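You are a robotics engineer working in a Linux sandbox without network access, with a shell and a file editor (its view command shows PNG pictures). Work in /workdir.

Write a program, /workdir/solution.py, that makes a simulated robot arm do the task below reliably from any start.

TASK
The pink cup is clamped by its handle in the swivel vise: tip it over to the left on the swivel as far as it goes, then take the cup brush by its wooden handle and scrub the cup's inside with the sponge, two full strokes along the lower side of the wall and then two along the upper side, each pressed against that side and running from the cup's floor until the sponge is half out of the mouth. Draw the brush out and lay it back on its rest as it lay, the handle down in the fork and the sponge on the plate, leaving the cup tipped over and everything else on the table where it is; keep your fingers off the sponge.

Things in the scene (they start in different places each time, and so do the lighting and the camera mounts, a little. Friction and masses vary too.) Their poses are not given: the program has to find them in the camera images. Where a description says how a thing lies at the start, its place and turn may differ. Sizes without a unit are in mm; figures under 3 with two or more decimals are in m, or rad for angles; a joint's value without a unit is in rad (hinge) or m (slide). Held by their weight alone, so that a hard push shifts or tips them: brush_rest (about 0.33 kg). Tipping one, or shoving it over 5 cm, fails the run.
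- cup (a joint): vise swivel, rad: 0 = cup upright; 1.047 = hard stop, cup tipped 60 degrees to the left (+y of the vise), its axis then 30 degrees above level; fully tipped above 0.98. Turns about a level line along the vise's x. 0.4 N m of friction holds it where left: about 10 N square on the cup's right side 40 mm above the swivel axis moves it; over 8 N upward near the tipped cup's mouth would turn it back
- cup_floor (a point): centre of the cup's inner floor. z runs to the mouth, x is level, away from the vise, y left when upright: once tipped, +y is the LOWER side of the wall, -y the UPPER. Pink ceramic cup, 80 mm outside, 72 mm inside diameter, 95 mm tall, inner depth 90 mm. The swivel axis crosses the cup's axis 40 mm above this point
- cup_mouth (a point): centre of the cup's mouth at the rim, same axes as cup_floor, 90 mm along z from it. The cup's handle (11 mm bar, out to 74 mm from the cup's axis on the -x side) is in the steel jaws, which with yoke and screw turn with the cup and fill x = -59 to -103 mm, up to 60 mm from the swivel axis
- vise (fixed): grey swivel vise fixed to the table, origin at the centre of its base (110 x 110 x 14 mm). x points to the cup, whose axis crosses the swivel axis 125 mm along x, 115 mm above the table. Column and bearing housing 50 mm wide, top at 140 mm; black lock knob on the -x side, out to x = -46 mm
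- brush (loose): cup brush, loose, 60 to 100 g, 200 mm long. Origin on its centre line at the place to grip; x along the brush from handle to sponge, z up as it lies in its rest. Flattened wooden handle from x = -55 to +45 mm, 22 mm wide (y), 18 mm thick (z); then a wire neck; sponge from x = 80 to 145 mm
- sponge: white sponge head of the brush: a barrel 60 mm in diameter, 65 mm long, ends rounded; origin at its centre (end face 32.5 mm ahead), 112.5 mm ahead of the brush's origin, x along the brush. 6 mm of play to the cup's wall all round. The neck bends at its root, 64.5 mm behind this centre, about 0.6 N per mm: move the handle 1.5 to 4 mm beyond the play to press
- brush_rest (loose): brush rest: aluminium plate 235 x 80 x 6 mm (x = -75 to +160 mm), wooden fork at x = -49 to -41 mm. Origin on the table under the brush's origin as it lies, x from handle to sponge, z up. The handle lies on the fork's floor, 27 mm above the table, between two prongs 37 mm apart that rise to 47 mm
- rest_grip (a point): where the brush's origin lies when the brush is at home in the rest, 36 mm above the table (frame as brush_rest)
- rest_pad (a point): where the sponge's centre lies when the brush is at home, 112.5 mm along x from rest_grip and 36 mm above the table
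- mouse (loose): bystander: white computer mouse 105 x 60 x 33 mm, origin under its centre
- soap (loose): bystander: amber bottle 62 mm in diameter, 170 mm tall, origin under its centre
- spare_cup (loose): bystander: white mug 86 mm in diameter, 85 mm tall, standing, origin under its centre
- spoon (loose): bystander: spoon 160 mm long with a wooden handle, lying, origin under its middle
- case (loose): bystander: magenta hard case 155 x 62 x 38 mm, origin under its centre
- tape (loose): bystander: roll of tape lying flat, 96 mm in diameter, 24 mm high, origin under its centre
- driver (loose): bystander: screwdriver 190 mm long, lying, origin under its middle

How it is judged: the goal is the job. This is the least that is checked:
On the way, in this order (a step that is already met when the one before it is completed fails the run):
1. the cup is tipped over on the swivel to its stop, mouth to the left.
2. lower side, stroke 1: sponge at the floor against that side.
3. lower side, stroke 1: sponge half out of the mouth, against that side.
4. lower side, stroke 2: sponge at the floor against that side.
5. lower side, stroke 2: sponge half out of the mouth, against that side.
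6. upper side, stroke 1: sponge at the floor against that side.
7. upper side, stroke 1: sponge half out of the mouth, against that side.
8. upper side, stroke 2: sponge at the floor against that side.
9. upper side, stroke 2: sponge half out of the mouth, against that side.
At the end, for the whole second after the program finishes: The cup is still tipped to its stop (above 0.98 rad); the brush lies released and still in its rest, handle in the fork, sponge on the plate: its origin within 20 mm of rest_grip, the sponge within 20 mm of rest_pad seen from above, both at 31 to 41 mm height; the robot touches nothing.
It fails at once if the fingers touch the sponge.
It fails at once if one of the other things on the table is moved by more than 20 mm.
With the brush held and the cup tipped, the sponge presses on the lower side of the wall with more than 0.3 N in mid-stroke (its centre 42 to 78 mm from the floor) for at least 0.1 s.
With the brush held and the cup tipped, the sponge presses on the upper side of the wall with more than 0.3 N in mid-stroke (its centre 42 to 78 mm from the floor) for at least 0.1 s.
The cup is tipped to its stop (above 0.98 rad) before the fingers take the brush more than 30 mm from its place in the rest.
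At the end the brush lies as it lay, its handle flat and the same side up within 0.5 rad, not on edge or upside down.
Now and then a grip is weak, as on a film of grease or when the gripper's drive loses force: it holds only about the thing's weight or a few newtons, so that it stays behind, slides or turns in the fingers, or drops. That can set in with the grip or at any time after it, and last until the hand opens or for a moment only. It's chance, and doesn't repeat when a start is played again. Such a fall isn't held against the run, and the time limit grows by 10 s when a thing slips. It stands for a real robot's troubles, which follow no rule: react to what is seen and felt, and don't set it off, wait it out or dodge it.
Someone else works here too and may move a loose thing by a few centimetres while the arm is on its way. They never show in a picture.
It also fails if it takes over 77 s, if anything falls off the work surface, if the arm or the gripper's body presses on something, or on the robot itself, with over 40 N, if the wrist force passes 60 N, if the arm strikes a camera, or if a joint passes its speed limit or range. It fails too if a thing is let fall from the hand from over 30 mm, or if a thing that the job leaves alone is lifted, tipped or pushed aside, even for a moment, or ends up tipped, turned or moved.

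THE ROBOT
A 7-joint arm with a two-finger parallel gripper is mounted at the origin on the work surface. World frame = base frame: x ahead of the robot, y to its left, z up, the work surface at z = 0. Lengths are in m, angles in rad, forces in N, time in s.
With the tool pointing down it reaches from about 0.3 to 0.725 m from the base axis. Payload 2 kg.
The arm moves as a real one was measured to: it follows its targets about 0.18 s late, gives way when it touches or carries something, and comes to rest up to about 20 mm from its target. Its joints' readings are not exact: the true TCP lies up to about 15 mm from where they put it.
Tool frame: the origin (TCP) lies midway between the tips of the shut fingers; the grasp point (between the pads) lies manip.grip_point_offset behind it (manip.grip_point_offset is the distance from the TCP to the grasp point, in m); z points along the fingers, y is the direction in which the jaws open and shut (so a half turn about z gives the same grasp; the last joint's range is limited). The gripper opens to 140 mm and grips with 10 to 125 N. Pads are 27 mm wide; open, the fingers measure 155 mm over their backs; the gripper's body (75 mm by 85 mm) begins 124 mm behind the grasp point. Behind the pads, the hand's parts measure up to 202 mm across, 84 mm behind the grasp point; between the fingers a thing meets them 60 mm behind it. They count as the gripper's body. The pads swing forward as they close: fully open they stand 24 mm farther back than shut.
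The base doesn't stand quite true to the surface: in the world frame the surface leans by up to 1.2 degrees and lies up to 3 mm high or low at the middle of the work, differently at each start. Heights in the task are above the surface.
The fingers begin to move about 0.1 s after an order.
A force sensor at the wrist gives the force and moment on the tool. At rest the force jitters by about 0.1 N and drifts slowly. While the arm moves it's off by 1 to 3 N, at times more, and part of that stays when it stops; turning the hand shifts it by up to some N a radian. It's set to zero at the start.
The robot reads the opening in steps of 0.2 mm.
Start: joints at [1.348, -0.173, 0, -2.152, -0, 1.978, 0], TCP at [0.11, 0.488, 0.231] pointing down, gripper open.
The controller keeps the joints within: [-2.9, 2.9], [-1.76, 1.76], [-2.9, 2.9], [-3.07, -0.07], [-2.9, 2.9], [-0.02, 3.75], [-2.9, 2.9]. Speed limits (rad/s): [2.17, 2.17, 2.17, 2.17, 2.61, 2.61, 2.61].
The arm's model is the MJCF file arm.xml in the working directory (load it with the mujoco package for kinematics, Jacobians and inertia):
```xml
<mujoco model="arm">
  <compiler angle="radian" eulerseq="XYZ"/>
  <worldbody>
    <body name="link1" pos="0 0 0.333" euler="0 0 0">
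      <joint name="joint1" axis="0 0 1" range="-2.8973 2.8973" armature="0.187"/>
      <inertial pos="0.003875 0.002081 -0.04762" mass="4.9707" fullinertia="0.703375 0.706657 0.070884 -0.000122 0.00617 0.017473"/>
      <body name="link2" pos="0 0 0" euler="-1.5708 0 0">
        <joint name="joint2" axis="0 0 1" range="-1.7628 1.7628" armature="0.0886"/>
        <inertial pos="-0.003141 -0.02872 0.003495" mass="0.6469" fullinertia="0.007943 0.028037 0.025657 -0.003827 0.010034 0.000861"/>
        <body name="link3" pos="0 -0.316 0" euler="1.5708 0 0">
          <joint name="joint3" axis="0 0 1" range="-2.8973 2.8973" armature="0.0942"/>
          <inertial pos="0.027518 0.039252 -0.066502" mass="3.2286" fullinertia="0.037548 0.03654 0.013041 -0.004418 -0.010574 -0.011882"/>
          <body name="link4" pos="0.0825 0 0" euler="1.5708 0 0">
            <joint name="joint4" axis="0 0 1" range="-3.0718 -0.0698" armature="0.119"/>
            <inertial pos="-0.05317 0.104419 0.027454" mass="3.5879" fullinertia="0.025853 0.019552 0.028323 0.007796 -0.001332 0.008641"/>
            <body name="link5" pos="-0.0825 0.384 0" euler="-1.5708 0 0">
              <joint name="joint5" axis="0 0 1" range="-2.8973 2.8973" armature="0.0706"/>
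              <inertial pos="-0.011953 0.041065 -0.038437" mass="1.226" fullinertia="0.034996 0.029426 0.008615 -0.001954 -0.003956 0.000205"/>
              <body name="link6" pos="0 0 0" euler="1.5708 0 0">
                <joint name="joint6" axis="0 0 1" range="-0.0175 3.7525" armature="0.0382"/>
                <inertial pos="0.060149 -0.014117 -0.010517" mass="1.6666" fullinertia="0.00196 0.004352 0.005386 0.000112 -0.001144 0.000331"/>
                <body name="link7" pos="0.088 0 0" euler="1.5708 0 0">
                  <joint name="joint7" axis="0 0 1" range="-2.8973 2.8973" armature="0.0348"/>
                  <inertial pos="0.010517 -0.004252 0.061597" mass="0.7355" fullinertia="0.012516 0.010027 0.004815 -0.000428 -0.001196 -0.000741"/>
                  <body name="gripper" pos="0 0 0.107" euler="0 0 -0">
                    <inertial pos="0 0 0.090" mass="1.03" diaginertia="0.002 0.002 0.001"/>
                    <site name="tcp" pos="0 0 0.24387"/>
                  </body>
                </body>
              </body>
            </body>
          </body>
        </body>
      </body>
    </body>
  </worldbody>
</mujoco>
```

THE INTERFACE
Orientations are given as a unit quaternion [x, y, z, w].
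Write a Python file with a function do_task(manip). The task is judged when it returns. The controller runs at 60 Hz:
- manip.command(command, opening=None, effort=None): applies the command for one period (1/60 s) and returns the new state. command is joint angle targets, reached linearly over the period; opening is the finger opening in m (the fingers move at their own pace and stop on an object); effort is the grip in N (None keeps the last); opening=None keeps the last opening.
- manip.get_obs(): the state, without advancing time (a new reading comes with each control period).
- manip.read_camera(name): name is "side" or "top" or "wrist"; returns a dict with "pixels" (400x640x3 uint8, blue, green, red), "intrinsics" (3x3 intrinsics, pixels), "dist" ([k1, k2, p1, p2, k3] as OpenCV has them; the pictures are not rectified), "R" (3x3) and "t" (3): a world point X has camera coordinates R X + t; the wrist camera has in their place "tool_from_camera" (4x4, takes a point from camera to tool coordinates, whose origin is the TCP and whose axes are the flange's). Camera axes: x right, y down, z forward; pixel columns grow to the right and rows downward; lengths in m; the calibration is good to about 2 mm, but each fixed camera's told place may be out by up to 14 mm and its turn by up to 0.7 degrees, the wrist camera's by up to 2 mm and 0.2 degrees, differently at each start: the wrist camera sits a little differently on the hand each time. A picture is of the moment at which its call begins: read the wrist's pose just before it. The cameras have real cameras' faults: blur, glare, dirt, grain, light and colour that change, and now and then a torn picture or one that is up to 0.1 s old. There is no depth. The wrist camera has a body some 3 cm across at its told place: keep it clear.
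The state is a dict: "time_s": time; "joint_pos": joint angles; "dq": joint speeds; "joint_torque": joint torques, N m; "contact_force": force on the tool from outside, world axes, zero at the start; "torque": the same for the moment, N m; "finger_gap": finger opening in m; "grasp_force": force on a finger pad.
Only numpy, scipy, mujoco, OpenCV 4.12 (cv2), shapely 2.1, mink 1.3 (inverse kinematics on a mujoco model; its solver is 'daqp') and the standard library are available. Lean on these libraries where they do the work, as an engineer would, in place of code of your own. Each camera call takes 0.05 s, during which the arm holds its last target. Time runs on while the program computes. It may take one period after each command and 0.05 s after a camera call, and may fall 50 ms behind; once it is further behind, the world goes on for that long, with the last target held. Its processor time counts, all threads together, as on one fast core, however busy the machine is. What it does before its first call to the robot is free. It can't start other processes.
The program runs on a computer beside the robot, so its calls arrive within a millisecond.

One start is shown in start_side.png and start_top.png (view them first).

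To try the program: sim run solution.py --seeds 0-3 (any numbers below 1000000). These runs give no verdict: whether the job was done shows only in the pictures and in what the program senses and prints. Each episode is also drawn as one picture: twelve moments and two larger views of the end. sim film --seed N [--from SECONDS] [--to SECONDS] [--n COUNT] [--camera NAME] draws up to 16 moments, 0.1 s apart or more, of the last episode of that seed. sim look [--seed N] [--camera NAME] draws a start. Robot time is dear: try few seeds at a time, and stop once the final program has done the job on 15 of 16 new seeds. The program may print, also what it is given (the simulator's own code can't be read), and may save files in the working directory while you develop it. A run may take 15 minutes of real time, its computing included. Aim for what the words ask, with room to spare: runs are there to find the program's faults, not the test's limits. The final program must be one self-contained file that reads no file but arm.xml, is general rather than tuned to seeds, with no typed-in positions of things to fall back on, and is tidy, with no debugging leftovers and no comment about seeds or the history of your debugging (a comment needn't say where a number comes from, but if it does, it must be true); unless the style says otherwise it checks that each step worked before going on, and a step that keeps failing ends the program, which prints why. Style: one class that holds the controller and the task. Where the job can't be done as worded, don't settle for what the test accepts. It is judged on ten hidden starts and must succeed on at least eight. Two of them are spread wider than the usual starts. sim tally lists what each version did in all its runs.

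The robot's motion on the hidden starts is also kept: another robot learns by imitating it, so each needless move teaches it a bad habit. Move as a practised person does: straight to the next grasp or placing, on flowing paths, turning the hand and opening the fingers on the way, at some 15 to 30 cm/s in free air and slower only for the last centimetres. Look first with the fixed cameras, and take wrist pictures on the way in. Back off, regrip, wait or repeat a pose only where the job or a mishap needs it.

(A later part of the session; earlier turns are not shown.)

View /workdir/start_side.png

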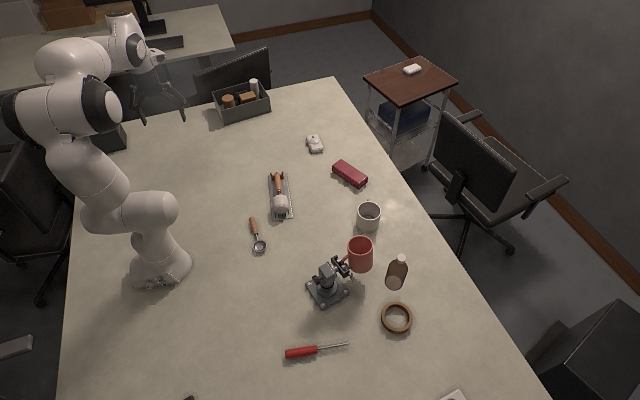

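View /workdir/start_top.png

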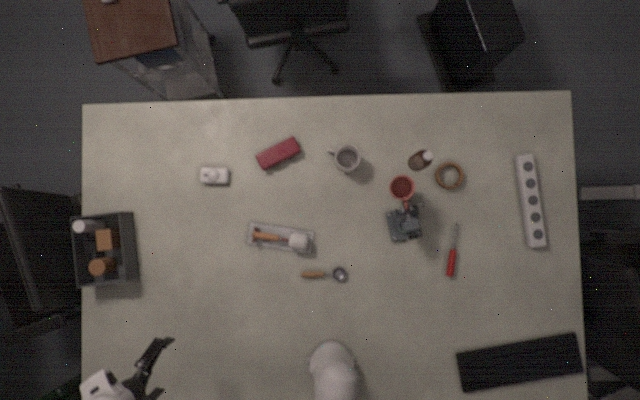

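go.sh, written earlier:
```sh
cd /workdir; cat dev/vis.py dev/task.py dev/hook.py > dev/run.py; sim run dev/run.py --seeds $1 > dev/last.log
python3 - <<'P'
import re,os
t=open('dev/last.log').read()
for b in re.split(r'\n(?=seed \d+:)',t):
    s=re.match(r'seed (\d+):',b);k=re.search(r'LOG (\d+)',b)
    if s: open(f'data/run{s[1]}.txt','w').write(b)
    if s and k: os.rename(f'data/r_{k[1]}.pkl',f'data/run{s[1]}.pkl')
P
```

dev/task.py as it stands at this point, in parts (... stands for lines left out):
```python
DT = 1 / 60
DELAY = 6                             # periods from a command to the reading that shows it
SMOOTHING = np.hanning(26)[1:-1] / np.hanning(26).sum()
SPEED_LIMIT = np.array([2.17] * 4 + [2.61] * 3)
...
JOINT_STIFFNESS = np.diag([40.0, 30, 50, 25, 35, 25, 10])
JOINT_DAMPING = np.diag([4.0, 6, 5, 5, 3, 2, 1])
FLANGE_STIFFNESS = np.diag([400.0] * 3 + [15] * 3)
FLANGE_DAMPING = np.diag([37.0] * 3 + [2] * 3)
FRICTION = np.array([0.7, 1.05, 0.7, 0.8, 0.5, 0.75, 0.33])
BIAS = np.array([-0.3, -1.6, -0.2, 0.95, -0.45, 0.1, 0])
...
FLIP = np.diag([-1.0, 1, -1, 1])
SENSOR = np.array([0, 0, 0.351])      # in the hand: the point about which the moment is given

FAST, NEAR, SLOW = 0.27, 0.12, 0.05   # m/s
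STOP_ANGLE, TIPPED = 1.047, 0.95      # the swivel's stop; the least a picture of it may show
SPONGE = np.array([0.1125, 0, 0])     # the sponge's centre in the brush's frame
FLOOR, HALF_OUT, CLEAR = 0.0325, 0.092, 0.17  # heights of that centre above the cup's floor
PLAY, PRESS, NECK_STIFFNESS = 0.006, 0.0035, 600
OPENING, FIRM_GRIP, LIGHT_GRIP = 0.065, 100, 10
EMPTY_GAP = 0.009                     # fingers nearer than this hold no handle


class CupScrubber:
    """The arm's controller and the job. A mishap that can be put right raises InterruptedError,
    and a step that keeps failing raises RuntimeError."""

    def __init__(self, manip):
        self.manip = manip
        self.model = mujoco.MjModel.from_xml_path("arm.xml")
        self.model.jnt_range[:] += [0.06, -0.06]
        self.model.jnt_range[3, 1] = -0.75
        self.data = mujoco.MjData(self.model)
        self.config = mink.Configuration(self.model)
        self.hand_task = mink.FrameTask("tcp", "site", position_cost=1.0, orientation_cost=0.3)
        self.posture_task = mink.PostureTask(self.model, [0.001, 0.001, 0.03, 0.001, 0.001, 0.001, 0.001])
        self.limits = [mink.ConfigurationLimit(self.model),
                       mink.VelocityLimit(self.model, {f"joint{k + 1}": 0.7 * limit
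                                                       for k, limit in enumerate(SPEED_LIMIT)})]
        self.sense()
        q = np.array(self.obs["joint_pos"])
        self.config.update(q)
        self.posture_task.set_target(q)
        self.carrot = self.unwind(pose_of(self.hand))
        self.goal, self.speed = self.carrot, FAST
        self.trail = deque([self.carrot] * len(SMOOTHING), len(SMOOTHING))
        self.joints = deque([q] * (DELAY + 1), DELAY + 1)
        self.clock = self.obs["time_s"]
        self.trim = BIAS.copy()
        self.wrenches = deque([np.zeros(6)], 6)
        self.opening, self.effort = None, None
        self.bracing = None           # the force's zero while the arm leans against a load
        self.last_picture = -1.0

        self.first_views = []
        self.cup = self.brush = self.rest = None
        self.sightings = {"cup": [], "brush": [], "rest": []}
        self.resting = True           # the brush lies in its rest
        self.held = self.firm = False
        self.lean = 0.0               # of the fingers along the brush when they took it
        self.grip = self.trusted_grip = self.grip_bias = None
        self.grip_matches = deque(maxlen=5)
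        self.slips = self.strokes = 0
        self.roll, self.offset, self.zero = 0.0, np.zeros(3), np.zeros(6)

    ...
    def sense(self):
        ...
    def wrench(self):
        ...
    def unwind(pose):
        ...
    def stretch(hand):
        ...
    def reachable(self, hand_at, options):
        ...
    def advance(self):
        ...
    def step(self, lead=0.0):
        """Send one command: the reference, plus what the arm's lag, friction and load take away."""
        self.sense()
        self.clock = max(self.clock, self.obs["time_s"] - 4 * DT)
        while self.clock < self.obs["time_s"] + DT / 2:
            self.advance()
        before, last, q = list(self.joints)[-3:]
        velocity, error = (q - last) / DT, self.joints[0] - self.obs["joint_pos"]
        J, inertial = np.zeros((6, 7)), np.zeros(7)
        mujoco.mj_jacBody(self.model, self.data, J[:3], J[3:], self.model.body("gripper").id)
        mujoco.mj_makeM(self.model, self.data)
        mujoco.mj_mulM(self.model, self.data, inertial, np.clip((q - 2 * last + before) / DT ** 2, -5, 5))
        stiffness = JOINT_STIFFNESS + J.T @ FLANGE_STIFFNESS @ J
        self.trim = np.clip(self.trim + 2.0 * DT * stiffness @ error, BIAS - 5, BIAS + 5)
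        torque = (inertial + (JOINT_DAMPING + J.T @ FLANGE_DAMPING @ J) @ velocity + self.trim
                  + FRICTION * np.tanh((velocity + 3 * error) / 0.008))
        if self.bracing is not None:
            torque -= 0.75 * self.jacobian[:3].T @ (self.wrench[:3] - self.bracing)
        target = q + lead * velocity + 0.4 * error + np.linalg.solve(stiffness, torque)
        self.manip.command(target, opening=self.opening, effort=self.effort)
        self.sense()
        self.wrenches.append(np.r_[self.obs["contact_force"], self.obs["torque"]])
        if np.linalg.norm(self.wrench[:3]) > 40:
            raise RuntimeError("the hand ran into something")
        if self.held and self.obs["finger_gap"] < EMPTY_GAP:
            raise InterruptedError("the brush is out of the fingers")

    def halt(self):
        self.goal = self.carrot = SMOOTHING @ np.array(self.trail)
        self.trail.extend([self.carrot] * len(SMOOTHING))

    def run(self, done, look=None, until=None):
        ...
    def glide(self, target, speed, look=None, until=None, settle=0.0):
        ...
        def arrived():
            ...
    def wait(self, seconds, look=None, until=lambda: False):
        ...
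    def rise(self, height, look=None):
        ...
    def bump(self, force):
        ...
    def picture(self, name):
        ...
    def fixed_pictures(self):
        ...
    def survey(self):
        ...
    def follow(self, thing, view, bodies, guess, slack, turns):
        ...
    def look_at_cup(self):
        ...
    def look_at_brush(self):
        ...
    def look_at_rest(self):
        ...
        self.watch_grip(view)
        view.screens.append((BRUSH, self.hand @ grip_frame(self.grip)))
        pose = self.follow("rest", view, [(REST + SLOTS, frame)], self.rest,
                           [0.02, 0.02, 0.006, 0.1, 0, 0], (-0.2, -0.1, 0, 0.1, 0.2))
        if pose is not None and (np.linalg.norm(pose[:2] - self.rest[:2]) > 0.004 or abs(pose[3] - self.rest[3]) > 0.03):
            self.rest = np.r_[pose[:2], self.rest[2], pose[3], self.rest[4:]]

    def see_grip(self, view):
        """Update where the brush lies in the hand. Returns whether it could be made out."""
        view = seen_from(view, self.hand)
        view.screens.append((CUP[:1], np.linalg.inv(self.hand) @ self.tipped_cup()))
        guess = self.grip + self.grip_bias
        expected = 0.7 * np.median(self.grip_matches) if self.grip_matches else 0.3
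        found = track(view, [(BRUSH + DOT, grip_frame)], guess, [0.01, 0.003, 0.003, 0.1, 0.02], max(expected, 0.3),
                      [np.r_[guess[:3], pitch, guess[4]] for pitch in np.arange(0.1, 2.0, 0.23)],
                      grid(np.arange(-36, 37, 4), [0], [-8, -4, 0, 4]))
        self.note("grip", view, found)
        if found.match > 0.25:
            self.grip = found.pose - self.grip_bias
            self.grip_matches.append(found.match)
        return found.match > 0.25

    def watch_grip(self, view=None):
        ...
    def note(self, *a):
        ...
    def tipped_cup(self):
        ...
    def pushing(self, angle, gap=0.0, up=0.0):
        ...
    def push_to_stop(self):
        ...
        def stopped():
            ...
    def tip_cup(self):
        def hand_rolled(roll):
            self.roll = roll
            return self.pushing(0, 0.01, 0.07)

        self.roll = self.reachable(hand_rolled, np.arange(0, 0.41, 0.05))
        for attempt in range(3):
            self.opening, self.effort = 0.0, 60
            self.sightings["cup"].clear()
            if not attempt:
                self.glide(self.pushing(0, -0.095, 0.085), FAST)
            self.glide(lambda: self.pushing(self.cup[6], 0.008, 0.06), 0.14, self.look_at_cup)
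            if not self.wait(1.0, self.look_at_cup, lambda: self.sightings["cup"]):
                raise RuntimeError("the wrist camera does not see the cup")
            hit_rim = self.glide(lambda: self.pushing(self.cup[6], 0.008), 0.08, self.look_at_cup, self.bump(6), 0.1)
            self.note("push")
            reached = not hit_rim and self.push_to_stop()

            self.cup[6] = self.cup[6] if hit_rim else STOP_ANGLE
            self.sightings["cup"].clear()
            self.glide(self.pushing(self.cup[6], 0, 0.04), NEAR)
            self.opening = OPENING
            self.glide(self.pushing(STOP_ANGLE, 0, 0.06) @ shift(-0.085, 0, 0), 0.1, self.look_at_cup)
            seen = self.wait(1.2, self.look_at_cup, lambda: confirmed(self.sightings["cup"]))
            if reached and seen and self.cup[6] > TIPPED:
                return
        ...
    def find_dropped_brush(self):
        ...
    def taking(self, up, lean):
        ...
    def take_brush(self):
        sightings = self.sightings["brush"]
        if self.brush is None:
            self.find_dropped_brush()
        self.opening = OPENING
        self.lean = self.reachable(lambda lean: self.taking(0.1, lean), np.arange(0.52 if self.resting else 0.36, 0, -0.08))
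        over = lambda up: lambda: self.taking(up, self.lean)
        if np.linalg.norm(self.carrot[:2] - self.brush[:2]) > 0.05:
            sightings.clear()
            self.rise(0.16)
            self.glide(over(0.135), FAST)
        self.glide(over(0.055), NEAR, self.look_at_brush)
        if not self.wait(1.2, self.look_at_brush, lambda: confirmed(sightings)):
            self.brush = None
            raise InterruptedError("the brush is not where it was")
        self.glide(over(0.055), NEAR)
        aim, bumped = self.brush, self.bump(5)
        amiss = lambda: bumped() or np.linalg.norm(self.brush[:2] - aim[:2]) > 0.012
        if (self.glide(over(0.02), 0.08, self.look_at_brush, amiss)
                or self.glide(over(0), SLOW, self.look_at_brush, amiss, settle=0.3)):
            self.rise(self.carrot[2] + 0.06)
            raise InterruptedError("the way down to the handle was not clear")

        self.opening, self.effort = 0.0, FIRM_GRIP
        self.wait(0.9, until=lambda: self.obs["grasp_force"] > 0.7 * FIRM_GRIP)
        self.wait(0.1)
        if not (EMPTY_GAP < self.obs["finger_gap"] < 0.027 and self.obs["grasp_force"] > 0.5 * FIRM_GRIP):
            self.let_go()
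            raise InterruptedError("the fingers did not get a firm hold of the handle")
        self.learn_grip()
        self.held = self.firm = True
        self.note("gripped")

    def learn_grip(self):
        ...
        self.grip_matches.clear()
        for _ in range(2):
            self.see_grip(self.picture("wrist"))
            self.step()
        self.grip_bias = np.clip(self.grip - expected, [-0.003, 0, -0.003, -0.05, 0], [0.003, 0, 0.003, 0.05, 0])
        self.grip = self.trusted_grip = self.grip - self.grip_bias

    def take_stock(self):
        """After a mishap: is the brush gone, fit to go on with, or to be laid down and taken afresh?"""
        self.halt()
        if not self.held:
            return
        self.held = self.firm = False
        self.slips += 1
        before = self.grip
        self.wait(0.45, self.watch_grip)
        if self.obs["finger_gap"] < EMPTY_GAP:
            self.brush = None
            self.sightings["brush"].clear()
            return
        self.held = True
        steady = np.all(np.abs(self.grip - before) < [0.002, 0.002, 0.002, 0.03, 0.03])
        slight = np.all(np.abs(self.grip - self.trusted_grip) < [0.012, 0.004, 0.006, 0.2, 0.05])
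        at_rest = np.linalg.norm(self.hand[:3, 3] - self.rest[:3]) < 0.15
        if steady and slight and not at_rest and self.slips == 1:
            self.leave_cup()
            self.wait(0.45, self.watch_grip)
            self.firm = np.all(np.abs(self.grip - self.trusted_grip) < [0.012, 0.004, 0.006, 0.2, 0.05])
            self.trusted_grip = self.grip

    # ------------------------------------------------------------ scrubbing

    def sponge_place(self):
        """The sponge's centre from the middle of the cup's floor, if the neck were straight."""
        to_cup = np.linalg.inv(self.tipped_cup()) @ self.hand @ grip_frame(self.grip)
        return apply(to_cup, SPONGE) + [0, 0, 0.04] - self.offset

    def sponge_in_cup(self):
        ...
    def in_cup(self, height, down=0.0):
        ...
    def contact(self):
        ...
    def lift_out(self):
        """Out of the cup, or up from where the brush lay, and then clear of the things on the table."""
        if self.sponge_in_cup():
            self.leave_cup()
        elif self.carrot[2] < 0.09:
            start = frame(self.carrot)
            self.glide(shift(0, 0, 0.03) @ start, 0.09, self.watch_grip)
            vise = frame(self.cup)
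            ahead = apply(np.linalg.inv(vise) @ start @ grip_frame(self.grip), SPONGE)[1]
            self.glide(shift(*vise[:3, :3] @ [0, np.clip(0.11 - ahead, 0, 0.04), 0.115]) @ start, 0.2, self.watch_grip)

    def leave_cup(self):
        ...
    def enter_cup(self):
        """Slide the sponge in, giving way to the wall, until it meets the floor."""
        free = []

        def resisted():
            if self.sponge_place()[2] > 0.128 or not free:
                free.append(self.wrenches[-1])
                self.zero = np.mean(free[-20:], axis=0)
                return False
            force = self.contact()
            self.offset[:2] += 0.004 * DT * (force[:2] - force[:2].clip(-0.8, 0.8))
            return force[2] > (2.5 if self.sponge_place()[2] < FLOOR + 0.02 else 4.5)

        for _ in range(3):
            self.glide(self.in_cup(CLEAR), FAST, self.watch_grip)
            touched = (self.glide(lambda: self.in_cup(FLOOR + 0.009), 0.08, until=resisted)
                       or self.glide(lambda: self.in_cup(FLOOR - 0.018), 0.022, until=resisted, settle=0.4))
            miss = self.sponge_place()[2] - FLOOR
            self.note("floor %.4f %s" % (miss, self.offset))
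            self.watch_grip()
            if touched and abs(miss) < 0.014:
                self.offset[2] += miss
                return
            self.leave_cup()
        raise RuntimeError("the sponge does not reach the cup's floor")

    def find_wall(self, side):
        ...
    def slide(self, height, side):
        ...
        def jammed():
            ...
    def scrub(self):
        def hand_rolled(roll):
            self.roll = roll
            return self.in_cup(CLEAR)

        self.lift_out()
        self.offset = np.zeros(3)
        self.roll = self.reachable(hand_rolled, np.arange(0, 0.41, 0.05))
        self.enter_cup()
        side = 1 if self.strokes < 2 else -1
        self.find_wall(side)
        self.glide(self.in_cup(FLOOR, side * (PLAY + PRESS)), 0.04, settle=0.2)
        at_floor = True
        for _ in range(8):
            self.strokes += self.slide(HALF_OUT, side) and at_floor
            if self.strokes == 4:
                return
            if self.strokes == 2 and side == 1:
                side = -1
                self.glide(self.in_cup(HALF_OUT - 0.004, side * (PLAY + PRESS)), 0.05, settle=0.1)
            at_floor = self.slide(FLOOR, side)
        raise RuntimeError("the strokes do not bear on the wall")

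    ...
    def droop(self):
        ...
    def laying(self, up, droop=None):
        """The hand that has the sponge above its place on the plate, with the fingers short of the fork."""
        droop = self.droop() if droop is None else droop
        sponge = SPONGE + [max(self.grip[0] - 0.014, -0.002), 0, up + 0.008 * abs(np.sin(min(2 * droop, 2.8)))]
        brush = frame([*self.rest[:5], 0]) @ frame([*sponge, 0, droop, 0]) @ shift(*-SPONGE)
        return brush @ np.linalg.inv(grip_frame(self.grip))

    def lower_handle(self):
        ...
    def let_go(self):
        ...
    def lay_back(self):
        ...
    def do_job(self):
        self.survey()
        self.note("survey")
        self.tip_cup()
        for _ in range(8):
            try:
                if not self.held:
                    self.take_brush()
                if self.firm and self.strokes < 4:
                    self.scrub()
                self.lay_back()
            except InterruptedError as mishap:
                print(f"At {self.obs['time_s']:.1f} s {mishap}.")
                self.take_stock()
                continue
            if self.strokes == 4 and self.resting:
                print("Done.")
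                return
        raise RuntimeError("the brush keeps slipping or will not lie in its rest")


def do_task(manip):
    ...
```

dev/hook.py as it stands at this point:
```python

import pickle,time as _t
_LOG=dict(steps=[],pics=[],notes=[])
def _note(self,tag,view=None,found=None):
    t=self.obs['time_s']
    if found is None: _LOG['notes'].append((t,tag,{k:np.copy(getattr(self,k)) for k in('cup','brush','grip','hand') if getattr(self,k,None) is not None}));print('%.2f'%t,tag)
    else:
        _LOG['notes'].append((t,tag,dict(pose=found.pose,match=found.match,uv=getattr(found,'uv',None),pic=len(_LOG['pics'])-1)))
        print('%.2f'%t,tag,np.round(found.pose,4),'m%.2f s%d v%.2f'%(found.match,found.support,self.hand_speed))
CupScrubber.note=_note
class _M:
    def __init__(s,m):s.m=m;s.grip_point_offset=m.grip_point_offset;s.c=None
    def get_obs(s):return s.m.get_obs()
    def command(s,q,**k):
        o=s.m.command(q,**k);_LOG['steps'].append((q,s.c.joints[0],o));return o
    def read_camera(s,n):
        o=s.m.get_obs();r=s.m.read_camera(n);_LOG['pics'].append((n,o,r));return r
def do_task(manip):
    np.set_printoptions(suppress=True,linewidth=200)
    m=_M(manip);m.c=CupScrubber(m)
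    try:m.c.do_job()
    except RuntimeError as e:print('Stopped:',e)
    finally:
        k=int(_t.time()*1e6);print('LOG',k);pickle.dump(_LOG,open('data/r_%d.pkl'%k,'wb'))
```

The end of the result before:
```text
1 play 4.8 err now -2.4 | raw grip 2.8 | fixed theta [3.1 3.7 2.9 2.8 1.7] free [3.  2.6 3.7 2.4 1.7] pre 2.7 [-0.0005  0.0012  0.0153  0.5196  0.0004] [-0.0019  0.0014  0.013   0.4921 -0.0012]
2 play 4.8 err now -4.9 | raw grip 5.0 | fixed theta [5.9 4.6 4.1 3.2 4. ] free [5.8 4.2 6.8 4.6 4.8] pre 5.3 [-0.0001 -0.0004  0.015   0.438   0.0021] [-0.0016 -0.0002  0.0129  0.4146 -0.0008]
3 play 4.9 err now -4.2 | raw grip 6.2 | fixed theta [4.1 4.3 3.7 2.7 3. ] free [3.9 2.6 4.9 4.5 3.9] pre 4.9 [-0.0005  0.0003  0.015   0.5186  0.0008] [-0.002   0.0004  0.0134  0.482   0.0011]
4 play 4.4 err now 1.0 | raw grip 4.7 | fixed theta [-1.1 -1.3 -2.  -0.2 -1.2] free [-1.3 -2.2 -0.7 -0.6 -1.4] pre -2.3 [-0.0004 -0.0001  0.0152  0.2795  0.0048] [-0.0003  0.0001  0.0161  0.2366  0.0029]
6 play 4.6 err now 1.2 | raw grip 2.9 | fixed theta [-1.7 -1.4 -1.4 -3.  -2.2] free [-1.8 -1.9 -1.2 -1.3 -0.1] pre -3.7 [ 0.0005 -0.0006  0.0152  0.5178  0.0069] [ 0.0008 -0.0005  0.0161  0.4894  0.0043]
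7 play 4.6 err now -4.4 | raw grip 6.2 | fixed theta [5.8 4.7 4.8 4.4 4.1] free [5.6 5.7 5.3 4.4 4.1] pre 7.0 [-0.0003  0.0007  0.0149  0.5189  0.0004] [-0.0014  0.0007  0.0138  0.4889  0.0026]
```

```bash
cd /workdir; python3 - <<'E'
t=open('dev/task.py').read()
def rep(a,b):
    global t
    assert t.count(a)==1,(t.count(a),a)
    t=t.replace(a,b)
def between(a,b,new):
    global t
    i=t.index(a);j=t.index(b,i);t=t[:i]+new+t[j:]
rep('''EMPTY_GAP = 0.009 ''','''# Pictures of the held brush show it pitched less than the sponge's contact with the wall does.
SEEN_GRIP_BIAS = np.array([-0.001, 0, 0, -0.04, 0])
EMPTY_GAP = 0.009 ''')
rep('''        self.grip = self.trusted_grip = self.grip_bias = None
        self.grip_matches = deque(maxlen=5)
''','''        self.grip = self.trusted_grip = None  # the brush in the hand: now, and when last taken
        self.grips, self.grip_matches = deque(maxlen=3), deque(maxlen=5)
''')
rep('''        self.resting = True           # the brush lies in its rest
''','''        self.tipped = False
        self.resting = True           # the brush lies in its rest
''')
rep('''            raise InterruptedError("the brush is out of the fingers")
''','''            raise InterruptedError("the brush is out of the fingers")
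        if self.firm and not self.squeezing():
            raise InterruptedError("the grip has lost its force")

    def squeezing(self):
        return self.obs["grasp_force"] > 0.4 * FIRM_GRIP
''')
rep('''        self.goal = self.carrot = SMOOTHING @ np.array(self.trail)
        self.trail.extend([self.carrot] * len(SMOOTHING))
''','''        """Stop at once if going slowly, or else run out smoothly."""
        if self.hand_speed < 0.14:
            self.carrot = SMOOTHING @ np.array(self.trail)
            self.trail.extend([self.carrot] * len(SMOOTHING))
        self.goal = self.carrot
''')
between('    def see_grip','    def note','''    def see_grip(self, view, guess):
        """Where a picture shows the brush in the hand, or None."""
        view = seen_from(view, self.hand)
        view.screens.append((CUP[:1], np.linalg.inv(self.hand) @ self.tipped_cup()))
        guess = guess + SEEN_GRIP_BIAS
        expected = 0.7 * np.median(self.grip_matches) if self.grip_matches else 0.0
        found = track(view, [(BRUSH + DOT, grip_frame)], guess, [0.01, 0.003, 0.003, 0.1, 0.02], max(expected, 0.3),
                      [np.r_[guess[:3], pitch, guess[4]] for pitch in np.arange(0.1, 2.0, 0.23)],
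                      grid(np.arange(-36, 37, 4), [0], [-8, -4, 0, 4]))
        self.note("grip", view, found)
        if found.match < 0.25:
            return None
        self.grip_matches.append(found.match)
        return found.pose - SEEN_GRIP_BIAS

    def watch_grip(self, view=None):
        """Follow the brush in the hand, and break off if three pictures running show a firm grip to have slipped."""
        # In the cup the neck bends, and deep inside it the sponge is out of sight.
        inside = self.sponge_in_cup()
        bend = (0.2 if self.sponge_place()[2] < 0.07 else 0.1) if inside else 0.07
        latest = self.grip
        for attempt in range(3):
            if attempt:
                self.step()
            seen = self.see_grip(self.picture("wrist") if attempt or view is None else view, latest)
            latest = latest if seen is None else seen
            if not self.firm:
                self.grip = latest
                return
            if seen is not None and np.all(np.abs(seen - self.trusted_grip) < [0.004, 0.004, 0.005, bend, 0.05]):
                if not inside:
                    self.grips.append(seen)
                    self.grip = np.median(self.grips, axis=0)
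                return
        self.grip = latest
        raise InterruptedError("the brush has slipped in the fingers")

    def still_tipped(self):
        """With the sponge at the floor the wrist camera sees the cup."""
        for _ in range(3):
            view = self.picture("wrist")
            view.screens.append((BRUSH, self.hand @ grip_frame(self.grip)))
            found = fit(view, CUP_IN_VISE, self.cup, [0.004, 0.004, 0.004, 0.02, 0, 0, 0.15], [16, 8, 3])
            self.note("tip", view, found)
            if found.match > 0.25 and found.pose[6] > TIPPED:
                return True
            self.step()
        self.cup[6] = found.pose[6]
        return False

''')
rep('''            if reached and seen and self.cup[6] > TIPPED:
''','''            self.tipped = reached and seen and self.cup[6] > TIPPED
            if self.tipped:
''')
between('''        self.wait(0.9, until=lambda: self.obs["grasp_force"]''','    def take_stock','''        self.wait(0.9, until=self.squeezing)
        self.wait(0.1)
        if not (EMPTY_GAP < self.obs["finger_gap"] < 0.027 and self.squeezing()):
            self.let_go()
            raise InterruptedError("the fingers did not get a firm hold of the handle")
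        self.grip = pose_of(np.linalg.inv(self.hand) @ frame(self.brush))[[0, 1, 2, 4, 3]]
        self.grip_matches.clear()
        self.held = True
        self.watch_grip()
        self.trust_grip()
        self.note("gripped")

    def trust_grip(self):
        self.firm, self.trusted_grip = True, self.grip
        self.grips.extend([self.grip] * self.grips.maxlen)

''')
between('    def take_stock','    # ------------------------------------------------------------ scrubbing','''    def take_stock(self):
        """After a mishap: is the brush gone, fit to go on with, or to be laid down and taken afresh?"""
        def sound():
            slight = np.all(np.abs(self.grip - self.trusted_grip) < [0.012, 0.004, 0.006, 0.2, 0.05])
            return slight and self.squeezing()

        self.halt()
        if not self.held:
            return
        self.held = self.firm = False
        self.slips += 1
        self.wait(0.3, self.watch_grip)
        at_rest = np.linalg.norm(self.hand[:3, 3] - self.rest[:3]) < 0.15
        if self.slips == 1 and not at_rest and sound():
            self.leave_cup()
            self.wait(0.3, self.watch_grip)
            before = self.grip
            self.wait(0.3, self.watch_grip)
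            if sound() and np.all(np.abs(self.grip - before) < [0.002, 0.002, 0.002, 0.03, 0.03]):
                self.trust_grip()
        self.held = self.obs["finger_gap"] > EMPTY_GAP
        if not self.held:
            self.brush, self.firm = None, False
            self.sightings["brush"].clear()

''')
rep('''            touched = (self.glide(lambda: self.in_cup(FLOOR + 0.009), 0.08, until=resisted)''','''            touched = (self.glide(lambda: self.in_cup(FLOOR + 0.011), 0.08, until=resisted)''')
rep('''            miss = self.sponge_place()[2] - FLOOR
''','''            miss, aside = self.sponge_place()[2] - FLOOR, self.contact()[:2]
''')
rep('''            self.leave_cup()
        raise RuntimeError("the sponge does not reach''','''            self.offset[:2] += np.clip(0.002 * aside, -0.003, 0.003)
            self.glide(self.in_cup(CLEAR), NEAR, settle=0.2)
            self.wait(0.45, self.watch_grip)
        raise RuntimeError("the sponge does not reach''')
rep('''            self.glide(self.in_cup(CLEAR), FAST, self.watch_grip)''','''            self.glide(lambda: self.in_cup(CLEAR), FAST, self.watch_grip)''')
rep('''        for _ in range(8):
            self.strokes +=''','''        for _ in range(8):
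            if self.strokes in (0, 3) and not self.still_tipped():
                self.tipped, self.strokes = False, 0
                return
            self.strokes +=''')
rep('''        self.tip_cup()
        for _ in range(8):
            try:
                if not self.held:
                    self.take_brush()
                if self.firm and self.strokes < 4:''','''        for _ in range(8):
            try:
                if not self.held:
                    if not self.tipped:
                        self.tip_cup()
                    self.take_brush()
                if self.firm and self.tipped and self.strokes < 4:''')
rep('''            if not attempt:
                self.glide(self.pushing(0, -0.095''','''            if not attempt:
                self.rise(0.2)
                self.glide(self.pushing(0, -0.095''')
rep("max(self.grip[0] - 0.014, -0.002)","max(self.grip[0] - 0.016, -0.003)")
open('dev/task.py','w').write(t)

h=open('dev/hook.py').read()
h=h.replace('''    def get_obs(s):return s.m.get_obs()
    def command(s,q,**k):
''','''    state=0;t0=None
    def get_obs(s):
        o=dict(s.m.get_obs())
        if s.state==1 and INJ.get('grease'):o['grasp_force']=98.
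        return o
    def command(s,q,**k):
        t=s.m.get_obs()['time_s'];c=s.c
        for tag,d in INJ.get('move',{}).items():
            if any(n[1].startswith(tag) for n in _LOG['notes']) and not hasattr(s,tag):
                setattr(s,tag,1);c.rest=c.rest+d;c.brush=c.brush+d;print('INJECT move',t)
        if s.state==0 and 'at' in INJ:
            ts=[n[0] for n in _LOG['notes'] if n[1].startswith(INJ['at'])]
            if ts and t>ts[0]+INJ['after']:s.state=1;s.t0=t;print('INJECT',t,INJ)
        if s.state==1:
            if k['opening']>.03 or t>s.t0+INJ.get('dur',99):s.state=2
            else:k['opening']=INJ['gap']
''')
h=h.replace("import pickle,time as _t","import pickle,time as _t,os\nINJ=eval(open('dev/inj.txt').read())")
open('dev/hook.py','w').write(h)
E
echo "dict(at='gripped',after=1.6,gap=.0219,grease=1,move={'survey':np.array([.03,-.025,0,.15,0,0])})" > dev/inj.txt; bash dev/go.sh 5; sed -n '/stop/,$p' dev/last.log | cut -c1-130 | head -120
```

```text
seed 5: stopped at 41.92 s: the program stopped with an error, or used up its computing time (41.92 s, 0.07 s of it while the prog
  peaks (forces smoothed over 0.04 s; joint_speed as a share of its limit): {'wrist_N': 19.36, 'joint_speed': 0.55}
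  printed:
    0.05 survey
    INJECT move 0.1667
    3.05 cup [ 0.7071 -0.1006  0.1174  0.1571 -0.0018  0.0004  0.0398] m0.19 s36 v0.27
    3.27 cup [ 0.7093 -0.1041  0.1155  0.1765 -0.0074 -0.0017  0.053 ] m0.31 s70 v0.20
    3.48 cup [ 0.7064 -0.1014  0.1174  0.1828 -0.0132 -0.      0.0635] m0.41 s88 v0.14
    3.70 cup [ 0.7061 -0.103   0.1161  0.1736 -0.0145 -0.004   0.1371] m0.51 s90 v0.14
    3.92 cup [ 0.7057 -0.1022  0.1148  0.1717 -0.0127 -0.0012  0.1362] m0.47 s64 v0.14
    4.13 cup [ 0.7062 -0.1032  0.1144  0.1586 -0.0098  0.0006  0.1193] m0.48 s51 v0.09
    4.35 cup [ 0.7062 -0.1029  0.1156  0.1501 -0.013  -0.0001  0.1609] m0.57 s58 v0.08
    4.57 cup [ 0.7065 -0.1024  0.1167  0.1501 -0.0137 -0.0016  0.17  ] m0.60 s54 v0.08
    4.73 push
    6.67 stop
    7.03 cup [ 0.7062 -0.1028  0.1133  0.1478 -0.0105  0.0003  1.0405] m0.65 s84 v0.08
    7.25 cup [ 0.7063 -0.1034  0.1151  0.1497 -0.0132  0.0004  1.0634] m0.67 s118 v0.09
    7.47 cup [ 0.7062 -0.1031  0.1122  0.1597 -0.007  -0.0051  1.1077] m0.51 s109 v0.11
    7.68 cup [ 0.7065 -0.1034  0.112   0.1587 -0.0062 -0.0077  1.0913] m0.55 s125 v0.10
    7.90 cup [ 0.7068 -0.1036  0.1129  0.1486 -0.0074  0.0052  1.0932] m0.54 s122 v0.10
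    9.20 brush [ 0.4011  0.1892  0.0371 -1.1759 -0.0001  0.0002  0.0016 -0.0005 -0.0146] m0.24 s37 v0.27
    9.42 brush [ 0.3999  0.188   0.0349 -1.1928 -0.0001 -0.0002  0.001   0.0014  0.0359] m0.24 s49 v0.19
    9.63 brush [ 0.4002  0.1903  0.0371 -1.1596  0.0008  0.      0.0024  0.0001  0.0016] m0.56 s122 v0.12
    9.85 brush [ 0.3998  0.1907  0.0374 -1.1475 -0.0006  0.      0.0021 -0.0001 -0.0108] m0.55 s121 v0.11
    10.07 brush [ 0.3999  0.19    0.036  -1.1464  0.001  -0.0001  0.0014 -0.0002 -0.0114] m0.51 s132 v0.10
    10.28 brush [ 0.4009  0.1883  0.0374 -1.1494  0.0005  0.0013 -0.0002 -0.0003 -0.0099] m0.51 s157 v0.09
    10.50 brush [ 0.4007  0.1889  0.0397 -1.1539  0.0022  0.0017 -0.     -0.0006 -0.0064] m0.54 s167 v0.08
    10.72 brush [ 0.4006  0.1891  0.0394 -1.155   0.0022  0.0011  0.0005 -0.0009 -0.0049] m0.55 s170 v0.05
    10.93 brush [ 0.4001  0.1892  0.0404 -1.154   0.004   0.0013  0.0001 -0.0008 -0.005 ] m0.58 s177 v0.05
    11.50 grip [-0.0013 -0.0004  0.0145  0.4949 -0.0006] m0.57 s83 v0.00
    11.50 gripped
    11.57 grip [-0.0014 -0.0004  0.0142  0.494  -0.0006] m0.57 s83 v0.00
    11.78 grip [-0.0014 -0.0005  0.0142  0.5012  0.0002] m0.59 s85 v0.05
    12.00 grip [-0.0014 -0.0004  0.0138  0.5032 -0.0004] m0.58 s85 v0.10
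    12.22 grip [-0.0013 -0.0004  0.0137  0.5053  0.0014] m0.58 s84 v0.18
    12.43 grip [-0.0015 -0.0004  0.0136  0.4977  0.0011] m0.57 s84 v0.19
    12.65 grip [-0.0013 -0.0003  0.0141  0.5024  0.0024] m0.51 s73 v0.23
    12.87 grip [-0.0012 -0.0003  0.0144  0.5023  0.0031] m0.52 s76 v0.27
    13.08 grip [-0.0015 -0.0003  0.0139  0.4952  0.0022] m0.63 s92 v0.26
    INJECT 13.1333 {'at': 'gripped', 'after': 1.6, 'gap': 0.0219, 'grease': 1, 'move': {'survey': array([ 0.03 , -0.025,  0.   ,  
    13.30 grip [-0.0023 -0.0006  0.0131  0.4843  0.0036] m0.62 s110 v0.27
    16.70 floor -0.0176 [ 0.         -0.00034439  0.        ]
    16.70 grip [-0.0039 -0.      0.0141  0.4959  0.0028] m0.05 s4 v0.00
    16.77 grip [-0.0038  0.      0.0141  0.4966  0.0026] m0.04 s4 v0.00
    16.83 grip [-0.0037  0.      0.0141  0.4969  0.0025] m0.05 s4 v0.00
    At 16.8 s the brush has slipped in the fingers.
    16.90 grip [-0.004  -0.0001  0.0141  0.4951  0.0033] m0.04 s4 v0.00
    17.12 grip [ 0.0381 -0.0003  0.0179  1.9598  0.0037] m0.08 s5 v0.00
    17.42 grip [-0.0038 -0.      0.0141  0.4973  0.0024] m0.04 s4 v0.01
    17.63 grip [-0.004   0.      0.0141  0.4961  0.0026] m0.04 s4 v0.08
    17.85 grip [0.0015 0.0002 0.0139 0.4837 0.0017] m0.05 s6 v0.12
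    18.07 grip [0.0014 0.0002 0.0139 0.4616 0.0044] m0.08 s13 v0.12
    18.28 grip [-0.0045  0.      0.0143  0.4799  0.0103] m0.04 s7 v0.12
    18.50 grip [-0.0036 -0.0001  0.014   0.4934  0.0081] m0.06 s10 v0.12
    18.72 grip [-0.003  -0.0001  0.0141  0.4801  0.0077] m0.05 s9 v0.07
    18.93 grip [-0.0037 -0.0001  0.0142  0.4782  0.0093] m0.05 s8 v0.00
    19.15 grip [-0.004  -0.0001  0.0143  0.474   0.0081] m0.05 s9 v0.00
    19.22 grip [-0.0039 -0.0001  0.0142  0.4769  0.0095] m0.05 s9 v0.00
    19.28 grip [-0.0038 -0.0001  0.0143  0.472   0.0089] m0.05 s9 v0.02
    At 19.3 s the brush has slipped in the fingers.
    19.37 grip [-0.0041 -0.      0.0144  0.4657  0.0068] m0.05 s9 v0.07
    19.58 grip [-0.0038 -0.0001  0.0143  0.4728  0.0071] m0.05 s8 v0.03
    19.80 grip [-0.0035  0.0002  0.0146  0.4586  0.0185] m0.04 s8 v0.05
    20.02 grip [-0.0035 -0.      0.0149  0.3874 -0.0044] m0.05 s9 v0.17
    20.23 grip [-0.0037  0.0005  0.0137  0.5274  0.008 ] m0.03 s5 v0.19
    20.45 grip [-0.0034 -0.0004  0.0138  0.5015  0.0055] m0.07 s12 v0.21
    20.67 grip [-0.0036 -0.0002  0.0142  0.4899  0.0028] m0.05 s9 v0.23
    20.88 grip [-0.0032 -0.0001  0.0141  0.4899  0.0095] m0.04 s6 v0.27
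    21.10 grip [-0.0053 -0.0005  0.0144  0.4785  0.0053] m0.03 s5 v0.27
    21.10 rest [ 0.4023  0.1855  0.038  -1.1733  0.0022  0.0013] m0.20 s22 v0.27
    21.32 grip [-0.0349 -0.0007  0.0141  1.4876  0.0095] m0.07 s7 v0.17
    21.32 rest [ 0.4016  0.1862  0.0407 -1.1522  0.0022  0.0013] m0.19 s22 v0.17
    21.53 grip [-0.0384 -0.0006  0.006   1.2779  0.0091] m0.08 s9 v0.12
    21.53 rest [ 0.4038  0.1888  0.0425 -1.157   0.0022  0.0013] m0.48 s60 v0.12
    21.75 grip [-0.0025 -0.0005  0.0143  0.4834  0.0095] m0.06 s10 v0.12
    21.75 rest [ 0.4034  0.1887  0.0403 -1.1563  0.0022  0.0013] m0.55 s74 v0.12
    21.97 grip [-0.0043 -0.0015  0.0148  0.4458  0.0177] m0.05 s8 v0.12
    21.97 rest [ 0.4027  0.1891  0.0403 -1.1557  0.0022  0.0013] m0.56 s78 v0.12
    22.18 grip [-0.0035 -0.001   0.0145  0.4866 -0.004 ] m0.07 s11 v0.12
    22.18 rest [ 0.402   0.1894  0.0393 -1.1555  0.0022  0.0013] m0.59 s80 v0.12
    22.40 grip [-0.0054 -0.0022  0.0155  0.4102  0.003 ] m0.07 s13 v0.12
    22.40 rest [ 0.4027  0.1889  0.0362 -1.1641  0.0022  0.0013] m0.62 s75 v0.12
    23.75 brush [ 0.4013  0.1896  0.0371 -1.1607  0.0012  0.0011  0.0002 -0.0031 -0.0149] m0.27 s76 v0.00
    23.97 brush [ 0.3999  0.1892  0.036  -1.1451  0.0024  0.0021  0.0005 -0.0008 -0.0358] m0.27 s80 v0.04
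    24.18 brush [ 0.4005  0.1891  0.0365 -1.1469  0.0024  0.0016 -0.0033 -0.0016 -0.0267] m0.26 s81 v0.12
    24.40 brush [ 0.4008  0.1889  0.0348 -1.1449  0.      0.0013 -0.0035 -0.0013 -0.0286] m0.28 s84 v0.11
    24.55 lies [ 0.0002 -0.0013  0.    ] [ 0.1127 -0.0045 -0.    ]
    24.62 brush [ 0.4011  0.1888  0.0359 -1.1458 -0.0011  0.0021 -0.0032 -0.0017 -0.0254] m0.29 s85 v0.00
    24.83 brush [ 0.401   0.1888  0.0357 -1.1454  0.0002  0.0019 -0.0035 -0.0013 -0.0295] m0.29 s85 v0.06
    25.05 brush [ 0.4005  0.189   0.0349 -1.1443  0.0015  0.0019 -0.0005 -0.0001 -0.012 ] m0.23 s67 v0.08
    25.27 brush [ 0.4001  0.189   0.0354 -1.1421 -0.0005  0.001   0.0008  0.0006  0.0414] m0.26 s81 v0.07
    25.48 brush [ 0.3999  0.1891  0.0357 -1.1427  0.0005  0.0009  0.0007  0.0017  0.0346] m0.28 s86 v0.05
    25.70 brush [ 0.3996  0.1892  0.0352 -1.1423  0.0013  0.0011 -0.0003  0.0025  0.0298] m0.28 s85 v0.05
    27.17 brush [ 0.4003  0.1897  0.0359 -1.1519  0.0038  0.0002 -0.0008  0.0016  0.037 ] m0.26 s75 v0.00
    27.38 brush [ 0.3992  0.1895  0.0345 -1.1427  0.0023  0.0012  0.002   0.0001 -0.0109] m0.22 s68 v0.04
    27.60 brush [ 0.3999  0.1893  0.0355 -1.1448  0.003   0.0005 -0.0016 -0.0009 -0.0062] m0.21 s64 v0.13
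    27.82 brush [ 0.4006  0.189   0.0352 -1.1456  0.0017  0.0014 -0.0014 -0.0022 -0.0208] m0.26 s81 v0.11
    28.03 brush [ 0.4008  0.189   0.0358 -1.1453  0.0012  0.0016 -0.003  -0.0016 -0.0273] m0.28 s82 v0.00
    28.25 brush [ 0.4008  0.1891  0.0354 -1.1445  0.0012  0.0012 -0.0028 -0.0008 -0.0344] m0.28 s82 v0.00
    28.25 lies [-0.0029 -0.0011  0.    ] [ 0.1096 -0.0047 -0.    ]
    At 28.2 s the fingers did not get a firm hold of the handle.
    28.47 brush [ 0.4007  0.189   0.0355 -1.1445  0.0007  0.0018 -0.0028 -0.0002 -0.0127] m0.24 s69 v0.03
    28.68 brush [ 0.4003  0.1887  0.034  -1.1441  0.0017  0.0018 -0.0011 -0.0001 -0.0118] m0.23 s69 v0.09
    28.90 brush [ 0.3999  0.189   0.0344 -1.1424 -0.      0.0015 -0.0016 -0.0007  0.0107] m0.23 s71 v0.07
    29.12 brush [ 0.3998  0.1891  0.0357 -1.1431  0.0005  0.0007 -0.0009  0.0027  0.0266] m0.27 s84 v0.05
    29.33 brush [ 0.3996  0.1892  0.0356 -1.1421  0.0011  0.0011 -0.0005  0.0025  0.0287] m0.28 s87 v0.05
    30.78 brush [ 0.4007  0.1897  0.0366 -1.1558  0.004   0.0011 -0.0004  0.0012  0.0198] m0.20 s58 v0.00
    31.00 brush [ 0.3994  0.1895  0.0351 -1.1434  0.0035  0.0014 -0.0003 -0.0005 -0.0015]Traceback (most recent call last):
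      File "/workdir/dev/run.py", line 1117, in do_task
        k=int(_t.time()*1e6);print('LOG',k);pickle.dump(_LOG,open('data/r_%d.pkl'%k,'wb'))
                                            ~~~~~~~~~~~^^^^^^^^^^^^^^^^^^^^^^^^^^^^^^^^^^^
    OSError: [Errno 27] File too large
     m0.22 s69 v0.04
    31.22 brush [ 0.4     0.1893  0.0359 -1.145   0.0034  0.0013 -0.0018 -0.0011 -0.0003] m0.21 s65 v0.13
    31.43 brush [ 0.4005  0.189   0.035  -1.145   0.0015  0.0012 -0.0026 -0.002  -0.0211] m0.28 s86 v0.11
    31.65 brush [ 0.4007  0.189   0.0353 -1.1448  0.0011  0.0018 -0.0032 -0.0017 -0.0252] m0.29 s86 v0.00
    31.65 lies [-0.0031 -0.0017  0.    ] [ 0.1094 -0.0045 -0.    ]
    At 31.6 s the fingers did not get a firm hold of the handle.
    31.87 brush [ 0.4007  0.189   0.0355 -1.1456  0.0016  0.0012 -0.003  -0.0003 -0.0367] m0.27 s81 v0.03
    32.08 brush [ 0.4003  0.1888  0.0341 -1.1437  0.0022  0.0016 -0.0018 -0.001   0.0056] m0.24 s71 v0.09
```

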